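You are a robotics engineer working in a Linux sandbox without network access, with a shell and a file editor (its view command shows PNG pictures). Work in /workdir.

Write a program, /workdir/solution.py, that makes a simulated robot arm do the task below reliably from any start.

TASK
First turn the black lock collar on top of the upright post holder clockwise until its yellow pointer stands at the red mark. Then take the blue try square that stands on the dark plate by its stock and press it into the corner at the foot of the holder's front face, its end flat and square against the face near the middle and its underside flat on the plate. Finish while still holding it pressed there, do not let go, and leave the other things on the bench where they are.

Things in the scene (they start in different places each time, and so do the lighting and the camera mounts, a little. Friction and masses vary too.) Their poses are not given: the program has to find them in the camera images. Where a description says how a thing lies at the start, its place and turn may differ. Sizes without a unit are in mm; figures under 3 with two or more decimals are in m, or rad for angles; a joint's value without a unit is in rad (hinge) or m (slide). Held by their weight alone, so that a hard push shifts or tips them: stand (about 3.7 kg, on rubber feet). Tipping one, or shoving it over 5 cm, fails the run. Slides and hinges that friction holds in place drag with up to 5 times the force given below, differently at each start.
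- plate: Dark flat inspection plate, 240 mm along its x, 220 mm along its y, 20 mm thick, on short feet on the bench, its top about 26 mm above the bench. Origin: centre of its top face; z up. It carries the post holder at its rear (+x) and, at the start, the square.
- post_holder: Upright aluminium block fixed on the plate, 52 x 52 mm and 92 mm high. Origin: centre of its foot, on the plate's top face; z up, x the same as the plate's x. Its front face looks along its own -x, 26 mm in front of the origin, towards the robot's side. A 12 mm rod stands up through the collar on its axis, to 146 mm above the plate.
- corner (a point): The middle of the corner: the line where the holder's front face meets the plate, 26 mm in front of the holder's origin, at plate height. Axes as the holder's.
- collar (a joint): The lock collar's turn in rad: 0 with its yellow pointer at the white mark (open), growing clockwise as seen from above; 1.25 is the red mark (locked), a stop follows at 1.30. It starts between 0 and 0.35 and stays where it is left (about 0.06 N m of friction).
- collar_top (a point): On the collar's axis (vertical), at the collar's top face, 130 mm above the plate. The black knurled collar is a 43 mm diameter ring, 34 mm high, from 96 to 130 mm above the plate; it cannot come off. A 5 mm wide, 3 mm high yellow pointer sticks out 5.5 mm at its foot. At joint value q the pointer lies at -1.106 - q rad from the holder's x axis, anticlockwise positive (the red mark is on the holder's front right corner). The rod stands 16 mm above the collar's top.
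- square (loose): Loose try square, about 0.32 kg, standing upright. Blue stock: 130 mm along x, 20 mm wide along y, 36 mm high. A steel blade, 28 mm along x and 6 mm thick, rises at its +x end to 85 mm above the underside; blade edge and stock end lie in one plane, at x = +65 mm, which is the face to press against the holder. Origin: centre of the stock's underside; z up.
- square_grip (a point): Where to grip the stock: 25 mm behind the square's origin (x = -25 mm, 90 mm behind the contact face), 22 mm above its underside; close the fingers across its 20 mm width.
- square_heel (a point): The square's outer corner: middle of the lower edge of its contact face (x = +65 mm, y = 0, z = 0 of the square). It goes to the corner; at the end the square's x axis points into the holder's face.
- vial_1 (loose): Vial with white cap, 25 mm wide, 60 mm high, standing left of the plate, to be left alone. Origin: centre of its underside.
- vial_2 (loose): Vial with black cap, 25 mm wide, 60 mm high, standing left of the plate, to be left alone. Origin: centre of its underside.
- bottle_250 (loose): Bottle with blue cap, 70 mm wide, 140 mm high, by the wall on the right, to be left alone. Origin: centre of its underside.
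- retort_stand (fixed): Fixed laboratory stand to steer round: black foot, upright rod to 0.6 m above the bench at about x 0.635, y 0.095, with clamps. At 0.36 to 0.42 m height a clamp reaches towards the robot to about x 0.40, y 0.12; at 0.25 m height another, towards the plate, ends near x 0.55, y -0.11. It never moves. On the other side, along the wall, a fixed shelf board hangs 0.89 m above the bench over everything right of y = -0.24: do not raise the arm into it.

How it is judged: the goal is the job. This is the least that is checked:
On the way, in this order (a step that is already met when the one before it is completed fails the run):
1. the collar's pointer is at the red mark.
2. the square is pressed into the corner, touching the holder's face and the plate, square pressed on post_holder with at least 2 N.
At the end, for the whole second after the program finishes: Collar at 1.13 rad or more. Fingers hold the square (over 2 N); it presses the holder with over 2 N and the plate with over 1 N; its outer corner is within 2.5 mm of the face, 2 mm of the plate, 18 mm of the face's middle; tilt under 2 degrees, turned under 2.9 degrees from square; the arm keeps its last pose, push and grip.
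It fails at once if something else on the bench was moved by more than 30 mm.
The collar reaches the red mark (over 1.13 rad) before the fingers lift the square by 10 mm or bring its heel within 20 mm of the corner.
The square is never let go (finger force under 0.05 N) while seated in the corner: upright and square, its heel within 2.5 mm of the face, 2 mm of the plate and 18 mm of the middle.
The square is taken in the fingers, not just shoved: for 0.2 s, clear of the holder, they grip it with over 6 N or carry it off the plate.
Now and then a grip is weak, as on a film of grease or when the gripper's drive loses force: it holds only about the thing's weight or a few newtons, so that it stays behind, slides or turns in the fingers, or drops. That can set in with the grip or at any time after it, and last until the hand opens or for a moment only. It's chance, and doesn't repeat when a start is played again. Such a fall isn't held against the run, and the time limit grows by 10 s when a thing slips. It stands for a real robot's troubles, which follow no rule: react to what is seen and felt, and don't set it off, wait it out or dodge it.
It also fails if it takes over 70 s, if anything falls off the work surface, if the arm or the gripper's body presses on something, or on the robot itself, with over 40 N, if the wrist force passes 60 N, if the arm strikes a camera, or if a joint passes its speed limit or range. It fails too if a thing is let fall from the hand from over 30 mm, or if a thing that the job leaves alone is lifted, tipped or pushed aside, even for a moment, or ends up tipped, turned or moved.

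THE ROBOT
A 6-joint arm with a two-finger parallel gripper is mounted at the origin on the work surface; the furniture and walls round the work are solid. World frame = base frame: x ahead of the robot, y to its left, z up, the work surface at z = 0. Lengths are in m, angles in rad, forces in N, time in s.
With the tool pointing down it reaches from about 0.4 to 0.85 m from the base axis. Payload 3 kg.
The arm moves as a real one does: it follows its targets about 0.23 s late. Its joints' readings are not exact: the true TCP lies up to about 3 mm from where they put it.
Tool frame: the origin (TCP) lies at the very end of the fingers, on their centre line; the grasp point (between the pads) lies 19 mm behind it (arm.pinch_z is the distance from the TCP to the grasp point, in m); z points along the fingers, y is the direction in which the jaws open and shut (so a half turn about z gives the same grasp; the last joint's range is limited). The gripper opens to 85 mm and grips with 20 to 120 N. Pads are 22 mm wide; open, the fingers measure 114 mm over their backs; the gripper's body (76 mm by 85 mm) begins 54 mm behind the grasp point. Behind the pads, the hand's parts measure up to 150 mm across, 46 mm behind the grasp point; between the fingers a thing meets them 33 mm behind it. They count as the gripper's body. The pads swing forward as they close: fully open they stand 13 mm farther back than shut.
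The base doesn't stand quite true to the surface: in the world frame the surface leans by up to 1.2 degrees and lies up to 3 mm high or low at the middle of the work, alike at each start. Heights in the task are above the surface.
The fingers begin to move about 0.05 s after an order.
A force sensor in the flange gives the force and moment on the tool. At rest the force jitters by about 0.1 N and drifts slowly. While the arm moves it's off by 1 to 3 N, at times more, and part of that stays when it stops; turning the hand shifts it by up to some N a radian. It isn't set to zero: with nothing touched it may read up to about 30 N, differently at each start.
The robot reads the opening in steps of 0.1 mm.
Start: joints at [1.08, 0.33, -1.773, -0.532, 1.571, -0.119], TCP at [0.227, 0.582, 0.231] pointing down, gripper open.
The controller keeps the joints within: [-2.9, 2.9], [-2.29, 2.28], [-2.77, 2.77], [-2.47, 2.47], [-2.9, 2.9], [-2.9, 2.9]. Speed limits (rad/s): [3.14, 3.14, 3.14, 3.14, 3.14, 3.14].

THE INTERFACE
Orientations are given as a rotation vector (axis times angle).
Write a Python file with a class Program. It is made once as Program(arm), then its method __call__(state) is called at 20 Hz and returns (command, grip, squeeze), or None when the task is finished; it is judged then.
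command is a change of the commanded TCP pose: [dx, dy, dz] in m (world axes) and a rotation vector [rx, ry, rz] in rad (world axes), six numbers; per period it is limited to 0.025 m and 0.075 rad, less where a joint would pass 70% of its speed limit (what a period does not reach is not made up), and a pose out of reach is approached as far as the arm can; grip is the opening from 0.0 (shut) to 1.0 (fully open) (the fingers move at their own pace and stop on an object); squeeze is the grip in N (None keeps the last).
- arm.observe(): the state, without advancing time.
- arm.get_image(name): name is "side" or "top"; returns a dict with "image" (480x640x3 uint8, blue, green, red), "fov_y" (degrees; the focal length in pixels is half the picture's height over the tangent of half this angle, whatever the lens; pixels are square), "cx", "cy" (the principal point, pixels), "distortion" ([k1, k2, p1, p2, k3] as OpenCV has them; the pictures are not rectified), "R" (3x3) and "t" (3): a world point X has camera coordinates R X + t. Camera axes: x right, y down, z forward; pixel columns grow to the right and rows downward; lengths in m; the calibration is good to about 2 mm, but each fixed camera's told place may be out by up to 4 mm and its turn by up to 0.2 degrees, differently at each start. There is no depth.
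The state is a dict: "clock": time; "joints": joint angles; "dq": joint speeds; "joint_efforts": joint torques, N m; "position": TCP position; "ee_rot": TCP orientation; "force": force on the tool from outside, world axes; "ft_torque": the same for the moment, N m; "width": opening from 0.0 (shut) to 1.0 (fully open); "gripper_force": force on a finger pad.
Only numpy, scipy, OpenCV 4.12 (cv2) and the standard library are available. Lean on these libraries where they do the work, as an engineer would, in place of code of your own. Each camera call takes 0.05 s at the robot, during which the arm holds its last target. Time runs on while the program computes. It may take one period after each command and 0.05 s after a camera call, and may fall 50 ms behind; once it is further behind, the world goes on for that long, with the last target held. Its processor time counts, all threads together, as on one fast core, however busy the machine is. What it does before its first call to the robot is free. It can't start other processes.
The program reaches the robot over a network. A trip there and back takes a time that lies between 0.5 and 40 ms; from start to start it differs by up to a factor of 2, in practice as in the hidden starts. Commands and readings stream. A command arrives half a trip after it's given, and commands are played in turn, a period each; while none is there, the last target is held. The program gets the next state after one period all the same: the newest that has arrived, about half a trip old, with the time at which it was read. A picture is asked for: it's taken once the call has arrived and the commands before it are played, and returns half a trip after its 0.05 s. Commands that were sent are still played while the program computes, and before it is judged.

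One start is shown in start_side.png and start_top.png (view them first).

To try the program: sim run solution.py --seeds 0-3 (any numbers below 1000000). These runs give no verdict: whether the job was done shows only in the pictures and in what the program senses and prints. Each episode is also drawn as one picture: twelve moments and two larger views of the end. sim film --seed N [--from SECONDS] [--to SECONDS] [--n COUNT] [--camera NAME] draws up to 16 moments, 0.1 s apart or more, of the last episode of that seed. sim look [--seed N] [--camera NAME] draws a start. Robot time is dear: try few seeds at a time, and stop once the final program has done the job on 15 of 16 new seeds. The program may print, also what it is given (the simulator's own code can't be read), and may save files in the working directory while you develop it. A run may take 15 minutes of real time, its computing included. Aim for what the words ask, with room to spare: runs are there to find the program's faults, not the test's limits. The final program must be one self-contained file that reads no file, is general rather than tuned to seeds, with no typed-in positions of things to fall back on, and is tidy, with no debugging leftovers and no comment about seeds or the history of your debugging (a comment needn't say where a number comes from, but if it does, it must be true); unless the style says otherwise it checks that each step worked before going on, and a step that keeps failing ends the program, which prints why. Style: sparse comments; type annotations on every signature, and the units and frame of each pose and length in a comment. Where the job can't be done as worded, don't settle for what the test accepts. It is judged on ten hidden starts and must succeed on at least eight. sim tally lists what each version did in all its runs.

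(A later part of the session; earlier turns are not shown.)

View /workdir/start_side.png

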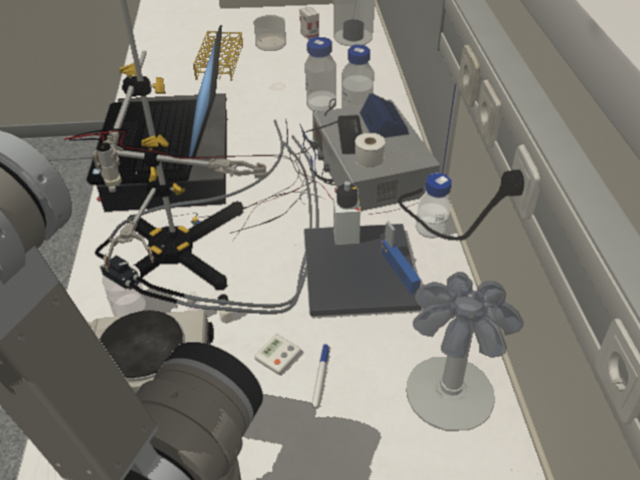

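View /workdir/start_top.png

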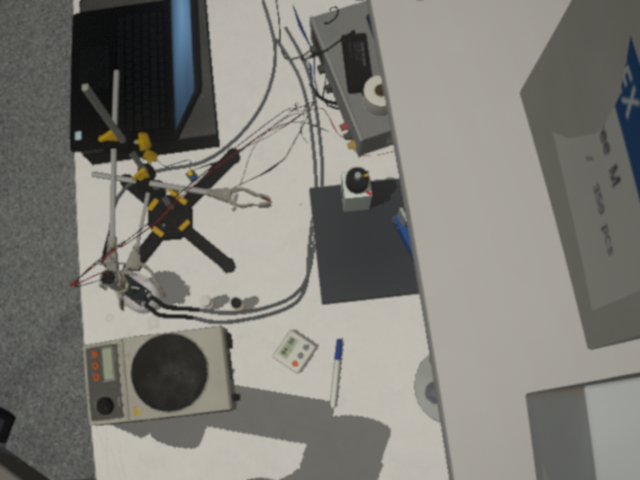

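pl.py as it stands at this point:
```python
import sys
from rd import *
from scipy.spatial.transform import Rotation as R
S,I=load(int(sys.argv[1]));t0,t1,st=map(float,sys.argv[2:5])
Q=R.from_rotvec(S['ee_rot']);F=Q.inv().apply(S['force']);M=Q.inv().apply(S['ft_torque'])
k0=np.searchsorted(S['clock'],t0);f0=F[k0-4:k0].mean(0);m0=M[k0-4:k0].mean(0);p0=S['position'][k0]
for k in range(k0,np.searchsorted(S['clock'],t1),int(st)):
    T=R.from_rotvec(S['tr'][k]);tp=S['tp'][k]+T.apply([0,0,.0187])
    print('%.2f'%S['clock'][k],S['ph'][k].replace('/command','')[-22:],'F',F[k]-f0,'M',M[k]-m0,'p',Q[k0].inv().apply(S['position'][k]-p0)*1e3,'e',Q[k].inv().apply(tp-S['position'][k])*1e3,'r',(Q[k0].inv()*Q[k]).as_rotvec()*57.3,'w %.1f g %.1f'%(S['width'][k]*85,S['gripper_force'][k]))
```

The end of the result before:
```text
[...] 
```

```bash
cd /workdir; python3 pl.py 2 11.4 17.6 2; echo;  python3 pl.py 2 28.9 35 2
```

```text
11.42 llar/twist_collar/move F [ 1.2  -2.53  0.9 ] M [ 0.5   0.18 -0.01] p [0. 0. 0.] e [ 0.06 -0.33  0.49] r [0. 0. 0.] w 56.1 g 0.0
11.52 collar/centre_on/nudge F [ 1.04 -2.96  0.97] M [0.5  0.19 0.  ] p [ 0.   -0.   -0.01] e [ 0.07 -0.12  0.49] r [0. 0. 0.] w 56.1 g 0.0
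11.62 collar/centre_on/nudge F [ 0.95 -2.92  1.18] M [ 0.49  0.18 -0.02] p [-0.    0.01  0.  ] e [0.09 0.26 0.48] r [-0. -0.  0.] w 56.1 g 0.0
11.72 collar/centre_on/nudge F [ 0.97 -2.95  1.08] M [ 0.52  0.18 -0.01] p [-0.    0.01  0.  ] e [0.11 0.68 0.47] r [-0. -0.  0.] w 56.1 g 0.0
11.82 collar/centre_on/nudge F [ 1.35 -2.98  1.3 ] M [ 0.53  0.19 -0.02] p [ 0.    0.01 -0.01] e [0.12 1.07 0.47] r [0. 0. 0.] w 56.1 g 0.0
11.92 collar/centre_on/nudge F [ 1.5  -3.04  1.07] M [ 0.49  0.19 -0.02] p [ 0.    0.01 -0.01] e [0.14 1.48 0.47] r [-0.    0.   -0.08] w 56.1 g 0.0
12.02 collar/centre_on/nudge F [ 1.46 -3.19  1.24] M [ 0.52  0.22 -0.  ] p [ 0.    0.   -0.01] e [0.16 1.89 0.46] r [-0.    0.   -0.08] w 56.1 g 0.0
12.12 collar/centre_on/nudge F [ 1.59 -3.31  0.97] M [ 0.52  0.2  -0.02] p [ 0.   -0.01 -0.01] e [0.18 2.3  0.46] r [ 0.    0.   -0.15] w 56.1 g 0.0
12.22 collar/centre_on/nudge F [ 1.16 -3.23  0.97] M [ 0.52  0.2  -0.02] p [ 0.    0.01 -0.01] e [0.19 2.68 0.45] r [-0.    0.   -0.16] w 56.1 g 0.0
12.32 collar/centre_on/nudge F [ 1.5  -3.22  1.08] M [ 0.5   0.19 -0.02] p [-0.  0.  0.] e [0.22 3.1  0.44] r [ 0.   -0.   -0.17] w 56.1 g 0.0
12.42 collar/centre_on/nudge F [ 1.22 -2.97  0.75] M [ 0.51  0.19 -0.02] p [-0.    0.    0.01] e [0.23 3.5  0.42] r [-0.   -0.   -0.25] w 56.1 g 0.0
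12.52 collar/centre_on/nudge F [ 1.88 -3.69  0.86] M [ 0.54  0.21 -0.03] p [ 0.13  0.85 -0.01] e [0.11 3.   0.44] r [-0.    0.   -0.17] w 56.1 g 0.0
12.62 collar/centre_on/nudge F [ 1.62 -3.56  0.39] M [ 0.52  0.2  -0.03] p [ 0.31  2.   -0.02] e [-0.09  2.08  0.45] r [-0.    0.   -0.16] w 56.1 g 0.0
12.72 twist_collar/zero/wait F [ 1.46 -3.65  1.03] M [ 0.53  0.21 -0.02] p [ 0.44  2.86 -0.04] e [-0.24  1.29  0.47] r [-0.    0.   -0.09] w 56.1 g 0.0
12.82 twist_collar/zero/wait F [ 1.71 -4.01  0.92] M [ 0.55  0.24 -0.03] p [ 0.53  3.42 -0.05] e [-0.33  0.74  0.47] r [-0.    0.   -0.04] w 56.1 g 0.0
12.92 collar/grip/close/wait F [ 1.83 -3.31  0.63] M [ 0.54  0.21 -0.02] p [ 0.57  3.74 -0.05] e [-0.37  0.42  0.47] r [-0.    0.   -0.08] w 56.1 g 0.0
13.02 collar/grip/close/wait F [ 2.29 -3.66  0.55] M [ 0.53  0.21 -0.  ] p [ 0.6   3.89 -0.05] e [-0.4   0.26  0.47] r [-0.    0.   -0.07] w 54.8 g 0.0
13.12 collar/grip/close/wait F [ 1.48 -3.54  0.54] M [ 0.52  0.2  -0.01] p [0.12 3.97 0.45] e [ 0.08  0.18 -0.02] r [-0.   -0.06 -0.06] w 51.8 g 0.0
13.22 collar/grip/close/wait F [ 1.66 -3.29  0.44] M [ 0.52  0.22 -0.02] p [-0.05  4.    0.62] e [ 0.25  0.15 -0.2 ] r [-0.   -0.08 -0.06] w 48.8 g 0.0
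13.32 collar/grip/close/wait F [ 1.94 -3.09  0.54] M [ 0.52  0.2  -0.02] p [-0.06  4.01  0.63] e [ 0.26  0.15 -0.2 ] r [-0.   -0.08 -0.06] w 45.8 g 0.0
13.42 twist_collar/grip/wait F [ 0.71 -9.67 -5.43] M [ 1.65  0.21 -0.02] p [-0.03  3.27  0.56] e [ 0.23  0.88 -0.14] r [ 0.17 -0.08 -0.06] w 42.9 g 2.7
13.52 twist_collar/grip/wait F [ -0.42  -8.66 -11.95] M [1.56 0.01 0.  ] p [0.01 3.15 0.49] e [ 0.19  1.   -0.07] r [ 0.2  -0.07 -0.06] w 42.0 g 25.4
13.62 twist_collar/grip/wait F [ -0.28  -8.66 -11.92] M [ 1.59 -0.   -0.01] p [0.01 3.15 0.5 ] e [ 0.19  1.   -0.08] r [ 0.2  -0.07 -0.06] w 42.0 g 25.4
13.72 lar/twist_collar/nudge F [ -0.39  -8.45 -11.8 ] M [ 1.58  0.02 -0.03] p [0.   3.15 0.49] e [ 0.19  1.01 -0.07] r [ 0.2  -0.07 -0.06] w 42.0 g 25.4
13.82 lar/twist_collar/nudge F [ -0.05  -8.57 -11.79] M [ 1.57  0.   -0.04] p [0.   3.14 0.49] e [ 0.19  1.01 -0.07] r [ 0.2  -0.07 -0.06] w 42.0 g 25.4
13.92 lar/twist_collar/nudge F [  0.08  -7.4  -11.56] M [ 1.49  0.04 -0.19] p [0.01 3.15 0.49] e [ 0.21  1.   -0.07] r [ 0.2  -0.07  1.19] w 42.0 g 25.4
14.02 lar/twist_collar/nudge F [  0.37  -8.17 -11.33] M [ 1.47  0.04 -0.2 ] p [0.01 3.16 0.5 ] e [ 0.25  0.98 -0.08] r [ 0.2  -0.07  3.31] w 42.0 g 25.4
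14.12 lar/twist_collar/nudge F [  0.31  -7.7  -11.94] M [ 1.38 -0.   -0.2 ] p [0.   3.16 0.5 ] e [ 0.3   0.97 -0.08] r [ 0.2  -0.08  5.85] w 42.0 g 25.4
14.22 lar/twist_collar/nudge F [ -0.39  -7.25 -11.6 ] M [ 1.29 -0.05 -0.21] p [0.01 3.16 0.48] e [ 0.33  0.96 -0.06] r [ 0.19 -0.08  8.58] w 42.0 g 25.4
14.32 lar/twist_collar/nudge F [ -0.84  -7.06 -12.04] M [ 1.25 -0.06 -0.19] p [0.01 3.17 0.49] e [ 0.37  0.92 -0.07] r [ 0.19 -0.09 11.38] w 42.0 g 25.4
14.42 lar/twist_collar/nudge F [ -0.81  -7.09 -11.79] M [ 1.16 -0.07 -0.21] p [0.01 3.17 0.48] e [ 0.43  0.91 -0.06] r [ 0.19 -0.09 14.23] w 42.0 g 25.4
14.52 lar/twist_collar/nudge F [ -1.62  -6.58 -11.84] M [ 1.1  -0.13 -0.21] p [0.01 3.18 0.5 ] e [ 0.47  0.87 -0.07] r [ 0.19 -0.1  17.08] w 42.0 g 25.4
14.62 lar/twist_collar/nudge F [ -1.39  -5.98 -11.47] M [ 1.01 -0.16 -0.21] p [0.   3.19 0.5 ] e [ 0.52  0.84 -0.08] r [ 0.18 -0.1  19.94] w 42.0 g 25.4
14.72 lar/twist_collar/nudge F [ -2.18  -5.5  -11.81] M [ 0.95 -0.2  -0.21] p [0.01 3.2  0.49] e [ 0.54  0.81 -0.07] r [ 0.18 -0.11 22.81] w 42.0 g 25.4
14.82 lar/twist_collar/nudge F [ -2.36  -5.15 -11.85] M [ 0.86 -0.2  -0.21] p [0.01 3.2  0.5 ] e [ 0.59  0.78 -0.08] r [ 0.18 -0.11 25.67] w 42.0 g 25.4
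14.92 lar/twist_collar/nudge F [ -2.    -4.92 -11.04] M [ 0.78 -0.21 -0.22] p [0.01 3.18 0.49] e [ 0.63  0.76 -0.07] r [ 0.17 -0.12 28.54] w 42.0 g 25.4
15.02 lar/twist_collar/nudge F [ -2.75  -4.34 -11.32] M [ 0.71 -0.24 -0.21] p [0.01 3.2  0.49] e [ 0.66  0.71 -0.07] r [ 0.17 -0.12 31.4 ] w 42.0 g 25.4
15.12 lar/twist_collar/nudge F [ -3.65  -3.92 -11.88] M [ 0.64 -0.28 -0.2 ] p [0.01 3.21 0.5 ] e [ 0.69  0.67 -0.07] r [ 0.17 -0.12 34.27] w 42.0 g 25.4
15.22 lar/twist_collar/nudge F [ -3.3   -3.78 -11.61] M [ 0.55 -0.26 -0.23] p [0.   3.22 0.51] e [ 0.72  0.63 -0.08] r [ 0.16 -0.13 37.14] w 42.0 g 25.4
15.32 lar/twist_collar/nudge F [ -3.65  -3.07 -11.75] M [ 0.48 -0.29 -0.23] p [0.   3.22 0.51] e [ 0.75  0.59 -0.09] r [ 0.16 -0.13 40.  ] w 42.0 g 25.5
15.42 lar/twist_collar/nudge F [ -4.01  -2.06 -12.21] M [ 0.4  -0.3  -0.21] p [-0.    3.22  0.5 ] e [ 0.78  0.55 -0.08] r [ 0.16 -0.14 42.87] w 42.0 g 25.5
15.52 lar/twist_collar/nudge F [ -3.56  -1.49 -11.92] M [ 0.31 -0.3  -0.23] p [0.   3.22 0.51] e [ 0.81  0.51 -0.09] r [ 0.15 -0.14 45.73] w 42.0 g 25.5
15.62 lar/twist_collar/nudge F [ -3.95  -3.31 -12.63] M [ 0.29 -0.29 -0.22] p [0.   3.22 0.5 ] e [ 0.83  0.47 -0.08] r [ 0.15 -0.15 48.6 ] w 42.0 g 25.5
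15.72 lar/twist_collar/nudge F [ -4.79  -2.09 -12.28] M [ 0.2  -0.31 -0.22] p [-0.    3.23  0.5 ] e [ 0.85  0.42 -0.08] r [ 0.15 -0.15 51.47] w 42.0 g 25.5
15.82 lar/twist_collar/nudge F [ -4.44  -0.54 -11.96] M [ 0.11 -0.29 -0.22] p [-0.    3.23  0.5 ] e [ 0.87  0.38 -0.08] r [ 0.14 -0.15 54.33] w 42.0 g 25.5
15.92 lar/twist_collar/nudge F [ -5.28  -0.79 -11.45] M [ 0.05 -0.29 -0.24] p [-0.01  3.23  0.51] e [ 0.89  0.33 -0.09] r [ 0.14 -0.16 57.2 ] w 42.0 g 25.5
16.02 lar/twist_collar/nudge F [ -4.42   0.26 -12.04] M [-0.02 -0.24 -0.23] p [-0.    3.23  0.51] e [ 0.9   0.29 -0.09] r [ 0.14 -0.16 60.06] w 42.0 g 25.5
16.12 lar/twist_collar/nudge F [ -4.73   0.75 -12.22] M [-0.1  -0.24 -0.23] p [-0.    3.24  0.51] e [ 0.91  0.24 -0.09] r [ 0.13 -0.17 62.93] w 42.0 g 25.5
16.22 llar/twist_collar/wait F [ 3.27  0.68 -9.87] M [-0.05  1.22 -0.93] p [0.02 3.39 0.51] e [ 0.77  0.15 -0.08] r [ 0.11 -0.16 65.64] w 42.0 g 25.2
16.32 llar/twist_collar/wait F [-3.05  1.53 -7.68] M [-0.15  0.04 -1.13] p [-0.03  3.3   0.56] e [ 0.88  0.11 -0.13] r [ 0.12 -0.18 68.27] w 42.0 g 25.2
16.42 llar/twist_collar/wait F [-3.02  1.32 -5.01] M [-0.19 -0.04 -0.81] p [-0.05  3.26  0.58] e [ 0.93  0.07 -0.16] r [ 0.12 -0.19 69.8 ] w 42.0 g 25.1
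16.52 llar/twist_collar/wait F [-0.83  0.51 -4.59] M [-0.11  0.53 -1.17] p [-0.04  3.33  0.58] e [ 0.85  0.05 -0.16] r [ 0.11 -0.18 70.52] w 42.0 g 25.0
16.62 llar/twist_collar/wait F [-3.48  1.1  -4.65] M [-0.18  0.01 -1.07] p [-0.06  3.25  0.58] e [ 0.94  0.06 -0.16] r [ 0.11 -0.19 70.84] w 42.0 g 25.0
16.72 llar/twist_collar/wait F [-4.18  1.46 -4.33] M [-0.2  -0.02 -0.99] p [-0.06  3.24  0.59] e [ 0.94  0.06 -0.17] r [ 0.11 -0.19 70.81] w 42.0 g 25.0
16.82 llar/twist_collar/wait F [-4.36  0.82 -4.35] M [-0.17 -0.23 -0.02] p [-0.06  3.23  0.6 ] e [ 0.96  0.08 -0.18] r [ 0.12 -0.19 69.64] w 42.0 g 25.1
16.92 llar/twist_collar/wait F [-4.1   0.45 -4.91] M [-0.15 -0.26  0.12] p [-0.07  3.23  0.6 ] e [ 0.95  0.08 -0.18] r [ 0.12 -0.19 68.9 ] w 42.0 g 25.1
17.02 llar/twist_collar/wait F [-4.03  0.69 -4.97] M [-0.16 -0.24  0.12] p [-0.06  3.24  0.59] e [ 0.95  0.1  -0.17] r [ 0.12 -0.19 68.51] w 42.0 g 25.1
17.12 twist_collar/open/wait F [-4.38  0.68 -5.47] M [-0.14 -0.27  0.09] p [-0.06  3.24  0.6 ] e [ 0.95  0.1  -0.18] r [ 0.12 -0.19 68.34] w 42.0 g 25.1
17.22 twist_collar/open/wait F [-2.49 -2.    0.34] M [ 0.49  0.09 -0.06] p [-0.07  3.26  0.61] e [ 0.93  0.08 -0.19] r [ 0.11 -0.19 68.23] w 52.8 g 0.0
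17.32 twist_collar/open/wait F [-2.41 -2.15  0.64] M [ 0.48  0.11 -0.08] p [-0.08  3.25  0.62] e [ 0.95  0.08 -0.2 ] r [ 0.11 -0.19 68.19] w 65.6 g 0.0
17.42 r/stand_back/open/wait F [-2.4  -1.93  1.17] M [ 0.48  0.08 -0.05] p [-0.08  3.29  0.63] e [ 0.91  0.06 -0.21] r [ 0.1  -0.18 68.18] w 66.0 g 0.0
17.52 r/stand_back/zero/wait F [-1.62 -1.58  1.15] M [ 0.46  0.1  -0.04] p [-0.07  3.74  0.64] e [ 0.49 -0.09 -0.22] r [ 0.01 -0.11 68.17] w 66.0 g 0.0

28.93 eat_square/press/nudge F [ 0.18  0.42 -0.35] M [-0. -0. -0.] p [0. 0. 0.] e [0.25 0.33 0.98] r [0. 0. 0.] w 19.5 g 29.5
29.02 eat_square/press/nudge F [ 0.03  0.17 -0.35] M [-0.02  0.01 -0.01] p [ 0.02 -0.02  0.14] e [0.73 0.35 1.09] r [ 0.   -0.01 -0.  ] w 19.5 g 29.5
29.12 eat_square/press/nudge F [ 0.32  0.57 -0.55] M [-0.01  0.01  0.01] p [ 0.14 -0.01  0.28] e [1.11 0.35 1.2 ] r [ 0.   -0.02 -0.  ] w 19.5 g 29.5
29.23 eat_square/press/nudge F [0.01 1.26 0.14] M [-0.02  0.   -0.  ] p [ 0.47 -0.02  0.48] e [1.28 0.36 1.26] r [ 0.01 -0.03 -0.  ] w 19.5 g 29.5
29.32 eat_square/press/nudge F [ 0.58  0.98 -0.41] M [-0.03  0.01 -0.01] p [ 0.88 -0.02  0.71] e [1.37 0.35 1.28] r [ 0.01 -0.03 -0.  ] w 19.5 g 29.5
29.43 eat_square/press/nudge F [0.21 0.67 0.15] M [-0.05  0.03  0.  ] p [ 1.34 -0.03  0.96] e [1.4  0.36 1.28] r [ 0.01 -0.03 -0.  ] w 19.5 g 29.5
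29.52 eat_square/press/nudge F [0.04 0.54 0.34] M [-0.04  0.01  0.01] p [ 1.82 -0.02  1.21] e [1.42 0.35 1.27] r [ 0.01 -0.03 -0.  ] w 19.5 g 29.5
29.62 eat_square/press/nudge F [0.14 0.44 0.74] M [-0.02  0.02  0.01] p [ 2.32 -0.03  1.46] e [1.43 0.37 1.27] r [ 0.01 -0.03 -0.  ] w 19.5 g 29.5
29.73 eat_square/press/nudge F [0.51 0.31 0.34] M [-0.03  0.01 -0.01] p [ 2.81 -0.02  1.72] e [1.44 0.36 1.27] r [ 0.01 -0.03 -0.  ] w 19.5 g 29.5
29.82 eat_square/press/nudge F [ 0.12 -0.08 -0.16] M [-0.01  0.   -0.  ] p [ 3.31 -0.02  1.97] e [1.44 0.36 1.27] r [ 0.01 -0.03 -0.  ] w 19.5 g 29.5
29.93 eat_square/press/nudge F [-0.    0.28  0.15] M [-0.02 -0.   -0.  ] p [ 3.81 -0.03  2.22] e [1.43 0.36 1.27] r [ 0.01 -0.03 -0.  ] w 19.5 g 29.5
30.02 eat_square/press/nudge F [ 0.24  0.26 -0.3 ] M [-0.02  0.02 -0.01] p [ 4.31 -0.03  2.46] e [1.44 0.36 1.28] r [ 0.01 -0.03 -0.  ] w 19.5 g 29.5
30.12 eat_square/press/nudge F [ 0.14  0.32 -0.38] M [-0.01  0.   -0.01] p [ 4.81 -0.02  2.71] e [1.43 0.36 1.28] r [ 0.01 -0.03 -0.  ] w 19.5 g 29.5
30.23 eat_square/press/nudge F [ 0.32  0.13 -0.17] M [-0.02  0.   -0.02] p [ 5.3  -0.02  2.97] e [1.44 0.36 1.27] r [ 0.01 -0.03 -0.  ] w 19.5 g 29.5
30.32 eat_square/press/nudge F [ 0.56  0.69 -0.04] M [-0.04  0.02 -0.01] p [ 5.81 -0.03  3.22] e [1.44 0.36 1.27] r [ 0.01 -0.03 -0.  ] w 19.5 g 29.5
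30.43 eat_square/press/nudge F [0.94 0.37 0.09] M [-0.03  0.04 -0.01] p [ 6.31 -0.02  3.47] e [1.44 0.35 1.24] r [ 0.01 -0.03 -0.  ] w 19.5 g 29.5
30.52 eat_square/press/nudge F [ 0.84  0.82 -0.19] M [-0.04  0.05  0.01] p [ 6.81 -0.01  3.72] e [1.44 0.35 1.17] r [ 0.01 -0.03  0.  ] w 19.5 g 29.5
30.62 eat_square/press/nudge F [ 0.5   0.89 -0.04] M [-0.03  0.01  0.  ] p [ 7.31 -0.02  3.95] e [1.44 0.36 1.09] r [ 0.01 -0.03 -0.  ] w 19.5 g 29.5
30.73 eat_square/press/nudge F [ 0.27  0.42 -0.36] M [-0.01  0.01  0.01] p [ 7.8  -0.03  4.16] e [1.44 0.36 1.  ] r [ 0.01 -0.03 -0.  ] w 19.5 g 29.5
30.82 eat_square/press/nudge F [ 0.48  0.52 -0.9 ] M [-0.02  0.03 -0.01] p [ 8.31 -0.03  4.33] e [1.43 0.36 0.95] r [ 0.01 -0.03 -0.  ] w 19.5 g 29.5
30.93 eat_square/press/nudge F [ 0.15  0.91 -0.95] M [-0.03  0.01 -0.  ] p [ 8.8  -0.02  4.49] e [1.44 0.36 0.92] r [ 0.01 -0.03 -0.  ] w 19.5 g 29.5
31.02 eat_square/press/nudge F [ 0.62  0.91 -0.17] M [-0.04  0.03  0.  ] p [ 9.31 -0.03  4.61] e [1.44 0.36 0.91] r [ 0.01 -0.03 -0.  ] w 19.5 g 29.5
31.12 eat_square/press/nudge F [ 0.41  0.88 -0.51] M [-0.04  0.02 -0.  ] p [9.75 0.22 4.74] e [1.49 0.12 0.9 ] r [-0.05 -0.05 -0.  ] w 19.5 g 29.5
31.23 eat_square/press/nudge F [ 0.85  0.56 -0.26] M [-0.03  0.04  0.02] p [10.25  0.23  4.86] e [1.49 0.1  0.91] r [-0.06 -0.05 -0.  ] w 19.5 g 29.5
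31.32 eat_square/press/nudge F [ 0.64  0.52 -0.44] M [-0.03  0.04  0.  ] p [10.81  0.25  4.93] e [1.43 0.09 0.96] r [-0.06 -0.04 -0.  ] w 19.5 g 29.5
31.43 eat_square/press/nudge F [ 0.29  0.82 -1.15] M [-0.04  0.07 -0.02] p [11.35  0.25  5.  ] e [1.37 0.08 1.  ] r [-0.06 -0.03 -0.  ] w 19.5 g 29.6
31.52 eat_square/press/nudge F [-0.45  0.48 -2.98] M [-0.03  0.   -0.01] p [11.92  0.27  5.04] e [1.2  0.07 1.05] r [-0.07 -0.02 -0.  ] w 19.5 g 29.9
31.62 eat_square/press/nudge F [-1.38  0.73 -5.75] M [-0.06 -0.11  0.01] p [12.49  0.3   5.06] e [0.97 0.04 1.11] r [-0.07  0.   -0.  ] w 19.5 g 30.2
31.73 eat_square/press/nudge F [-1.45  0.68 -7.6 ] M [-0.06 -0.2   0.01] p [13.01  0.31  5.08] e [0.74 0.03 1.17] r [-0.07  0.01 -0.  ] w 19.5 g 30.5
31.82 eat_square/press/nudge F [-1.69  0.07 -9.96] M [-0.1  -0.3  -0.01] p [13.47  0.33  5.09] e [0.5  0.01 1.16] r [-0.07  0.03 -0.  ] w 19.5 g 30.8
31.93 eat_square/press/nudge F [ -1.85   0.33 -10.21] M [-0.07 -0.33  0.02] p [13.86  0.34  5.1 ] e [ 0.28 -0.01  1.15] r [-0.08  0.04 -0.  ] w 19.5 g 30.9
32.02 eat_square/press/nudge F [ -1.9    0.2  -11.14] M [-0.05 -0.36  0.02] p [14.17  0.34  5.11] e [ 0.1  -0.01  1.14] r [-0.08  0.04 -0.  ] w 19.5 g 31.0
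32.12 eat_square/press/nudge F [ -1.87   0.36 -11.42] M [-0.1  -0.36  0.02] p [14.41  0.36  5.1 ] e [-0.01 -0.02  1.15] r [-0.08  0.05  0.  ] w 19.5 g 31.0
32.23 eat_square/press/nudge F [ -2.28   0.47 -11.37] M [-0.06 -0.39  0.01] p [14.59  0.36  5.1 ] e [-0.08 -0.02  1.15] r [-0.08  0.05  0.  ] w 19.5 g 31.0
32.33 eat_square/press/nudge F [ -2.31   0.53 -11.35] M [-0.09 -0.39  0.01] p [14.74  0.36  5.1 ] e [-0.11 -0.02  1.15] r [-0.08  0.05 -0.  ] w 19.5 g 31.0
32.42 eat_square/press/nudge F [ -1.98   0.24 -11.27] M [-0.1  -0.4   0.03] p [14.88  0.36  5.1 ] e [-0.13 -0.02  1.15] r [-0.08  0.05 -0.  ] w 19.5 g 31.0
32.52 eat_square/press/nudge F [ -2.13   0.41 -11.19] M [-0.1  -0.4  -0.01] p [15.    0.36  5.11] e [-0.12 -0.03  1.14] r [-0.08  0.05  0.  ] w 19.5 g 31.0
32.62 eat_square/press/nudge F [ -2.31   0.87 -11.08] M [-0.12 -0.4   0.01] p [15.12  0.36  5.1 ] e [-0.13 -0.03  1.15] r [-0.08  0.05  0.  ] w 19.5 g 31.0
32.73 eat_square/press/nudge F [ -2.13   0.7  -11.69] M [-0.09 -0.41  0.01] p [15.24  0.37  5.1 ] e [-0.13 -0.03  1.15] r [-0.08  0.05  0.  ] w 19.5 g 31.0
32.83 eat_square/press/nudge F [ -2.4    0.95 -11.76] M [-0.11 -0.39 -0.  ] p [15.36  0.36  5.11] e [-0.12 -0.02  1.14] r [-0.08  0.05  0.  ] w 19.5 g 31.0
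32.92 eat_square/press/nudge F [ -2.77   1.13 -11.71] M [-0.09 -0.42  0.01] p [15.48  0.36  5.1 ] e [-0.13 -0.03  1.15] r [-0.08  0.05  0.  ] w 19.5 g 31.0
33.02 eat_square/press/nudge F [ -2.59   0.67 -11.63] M [-0.07 -0.4  -0.  ] p [15.6   0.36  5.1 ] e [-0.13 -0.02  1.15] r [-0.08  0.05  0.  ] w 19.5 g 31.0
33.12 eat_square/press/nudge F [ -2.91   0.58 -11.83] M [-0.1 -0.4 -0. ] p [15.72  0.36  5.11] e [-0.12 -0.02  1.14] r [-0.08  0.05  0.  ] w 19.5 g 31.0
33.23 eat_square/press/nudge F [ -2.33   0.65 -11.76] M [-0.1  -0.4  -0.01] p [15.84  0.36  5.11] e [-0.13 -0.02  1.15] r [-0.08  0.05  0.  ] w 19.5 g 31.0
33.33 eat_square/press/nudge F [ -2.17   0.45 -11.69] M [-0.11 -0.4   0.  ] p [15.96  0.36  5.1 ] e [-0.13 -0.02  1.15] r [-0.08  0.05  0.  ] w 19.5 g 31.0
33.42 eat_square/press/nudge F [ -2.22   0.45 -11.95] M [-0.07 -0.39  0.  ] p [16.08  0.36  5.11] e [-0.13 -0.02  1.15] r [-0.08  0.05 -0.  ] w 19.5 g 31.0
33.52 eat_square/press/nudge F [ -2.53   0.26 -11.53] M [-0.09 -0.41  0.  ] p [16.2   0.38  5.1 ] e [-0.13 -0.04  1.15] r [-0.08  0.05  0.  ] w 19.5 g 31.0
33.62 eat_square/press/nudge F [ -2.71   0.13 -11.25] M [-0.1  -0.39 -0.01] p [16.32  0.37  5.1 ] e [-0.13 -0.03  1.15] r [-0.08  0.05  0.  ] w 19.5 g 31.0
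33.73 eat_square/press/nudge F [ -2.55   0.31 -11.59] M [-0.09 -0.39  0.01] p [16.45  0.36  5.1 ] e [-0.14 -0.03  1.16] r [-0.08  0.05  0.  ] w 19.5 g 31.0
33.83 eat_square/press/nudge F [ -3.91   0.31 -12.98] M [-0.08 -0.69  0.01] p [16.54  0.36  5.11] e [-0.11 -0.02  1.14] r [-0.08  0.05  0.  ] w 19.5 g 31.2
33.92 eat_square/press/nudge F [ -7.42   0.3  -16.06] M [-0.1  -1.28  0.  ] p [16.56  0.36  5.13] e [-0.01 -0.02  1.13] r [-0.08  0.04  0.  ] w 19.5 g 31.6
34.02 eat_square/press/nudge F [-10.69   0.73 -18.35] M [-0.09 -1.84 -0.02] p [16.57  0.36  5.15] e [ 0.03 -0.02  1.11] r [-0.08  0.03  0.  ] w 19.5 g 31.9
34.12 eat_square/press/nudge F [-13.47   0.49 -21.13] M [-0.09 -2.37  0.01] p [16.6   0.36  5.16] e [ 0.01 -0.02  1.1 ] r [-0.08  0.02  0.  ] w 19.5 g 32.3
34.23 eat_square/press/nudge F [-15.32   0.47 -22.81] M [-0.07 -2.7  -0.  ] p [16.61  0.36  5.17] e [-0.01 -0.02  1.09] r [-0.08  0.02  0.01] w 19.5 g 32.5
34.33 eat_square/press/nudge F [-16.51   0.32 -23.54] M [-0.06 -2.88  0.01] p [16.62  0.36  5.16] e [-0.02 -0.02  1.09] r [-0.08  0.02  0.01] w 19.5 g 32.6
34.42 eat_square/press/nudge F [-16.6    0.38 -23.96] M [-0.06 -2.94 -0.01] p [16.62  0.35  5.18] e [-0.01 -0.02  1.08] r [-0.08  0.02  0.01] w 19.5 g 32.7
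34.52 eat_square/press/nudge F [-16.85   0.32 -24.44] M [-0.06 -2.97 -0.01] p [16.62  0.36  5.17] e [-0.02 -0.02  1.08] r [-0.08  0.02  0.01] w 19.5 g 32.7
34.62  F [-17.     0.31 -24.24] M [-0.05 -2.99 -0.01] p [16.62  0.35  5.18] e [-0.02 -0.01  1.08] r [-0.08  0.01  0.01] w 19.5 g 32.7
34.73  F [-16.95   0.17 -24.2 ] M [-0.05 -2.97 -0.  ] p [16.62  0.35  5.18] e [-0.02 -0.01  1.08] r [-0.08  0.01  0.  ] w 19.5 g 32.7
34.83  F [-17.03   0.31 -24.3 ] M [-0.04 -2.97 -0.01] p [16.62  0.36  5.18] e [-0.02 -0.02  1.08] r [-0.08  0.01  0.01] w 19.5 g 32.7
34.92  F [-16.56   0.2  -24.41] M [-0.05 -2.99 -0.01] p [16.62  0.36  5.18] e [-0.02 -0.02  1.08] r [-0.08  0.01  0.01] w 19.5 g 32.7
```

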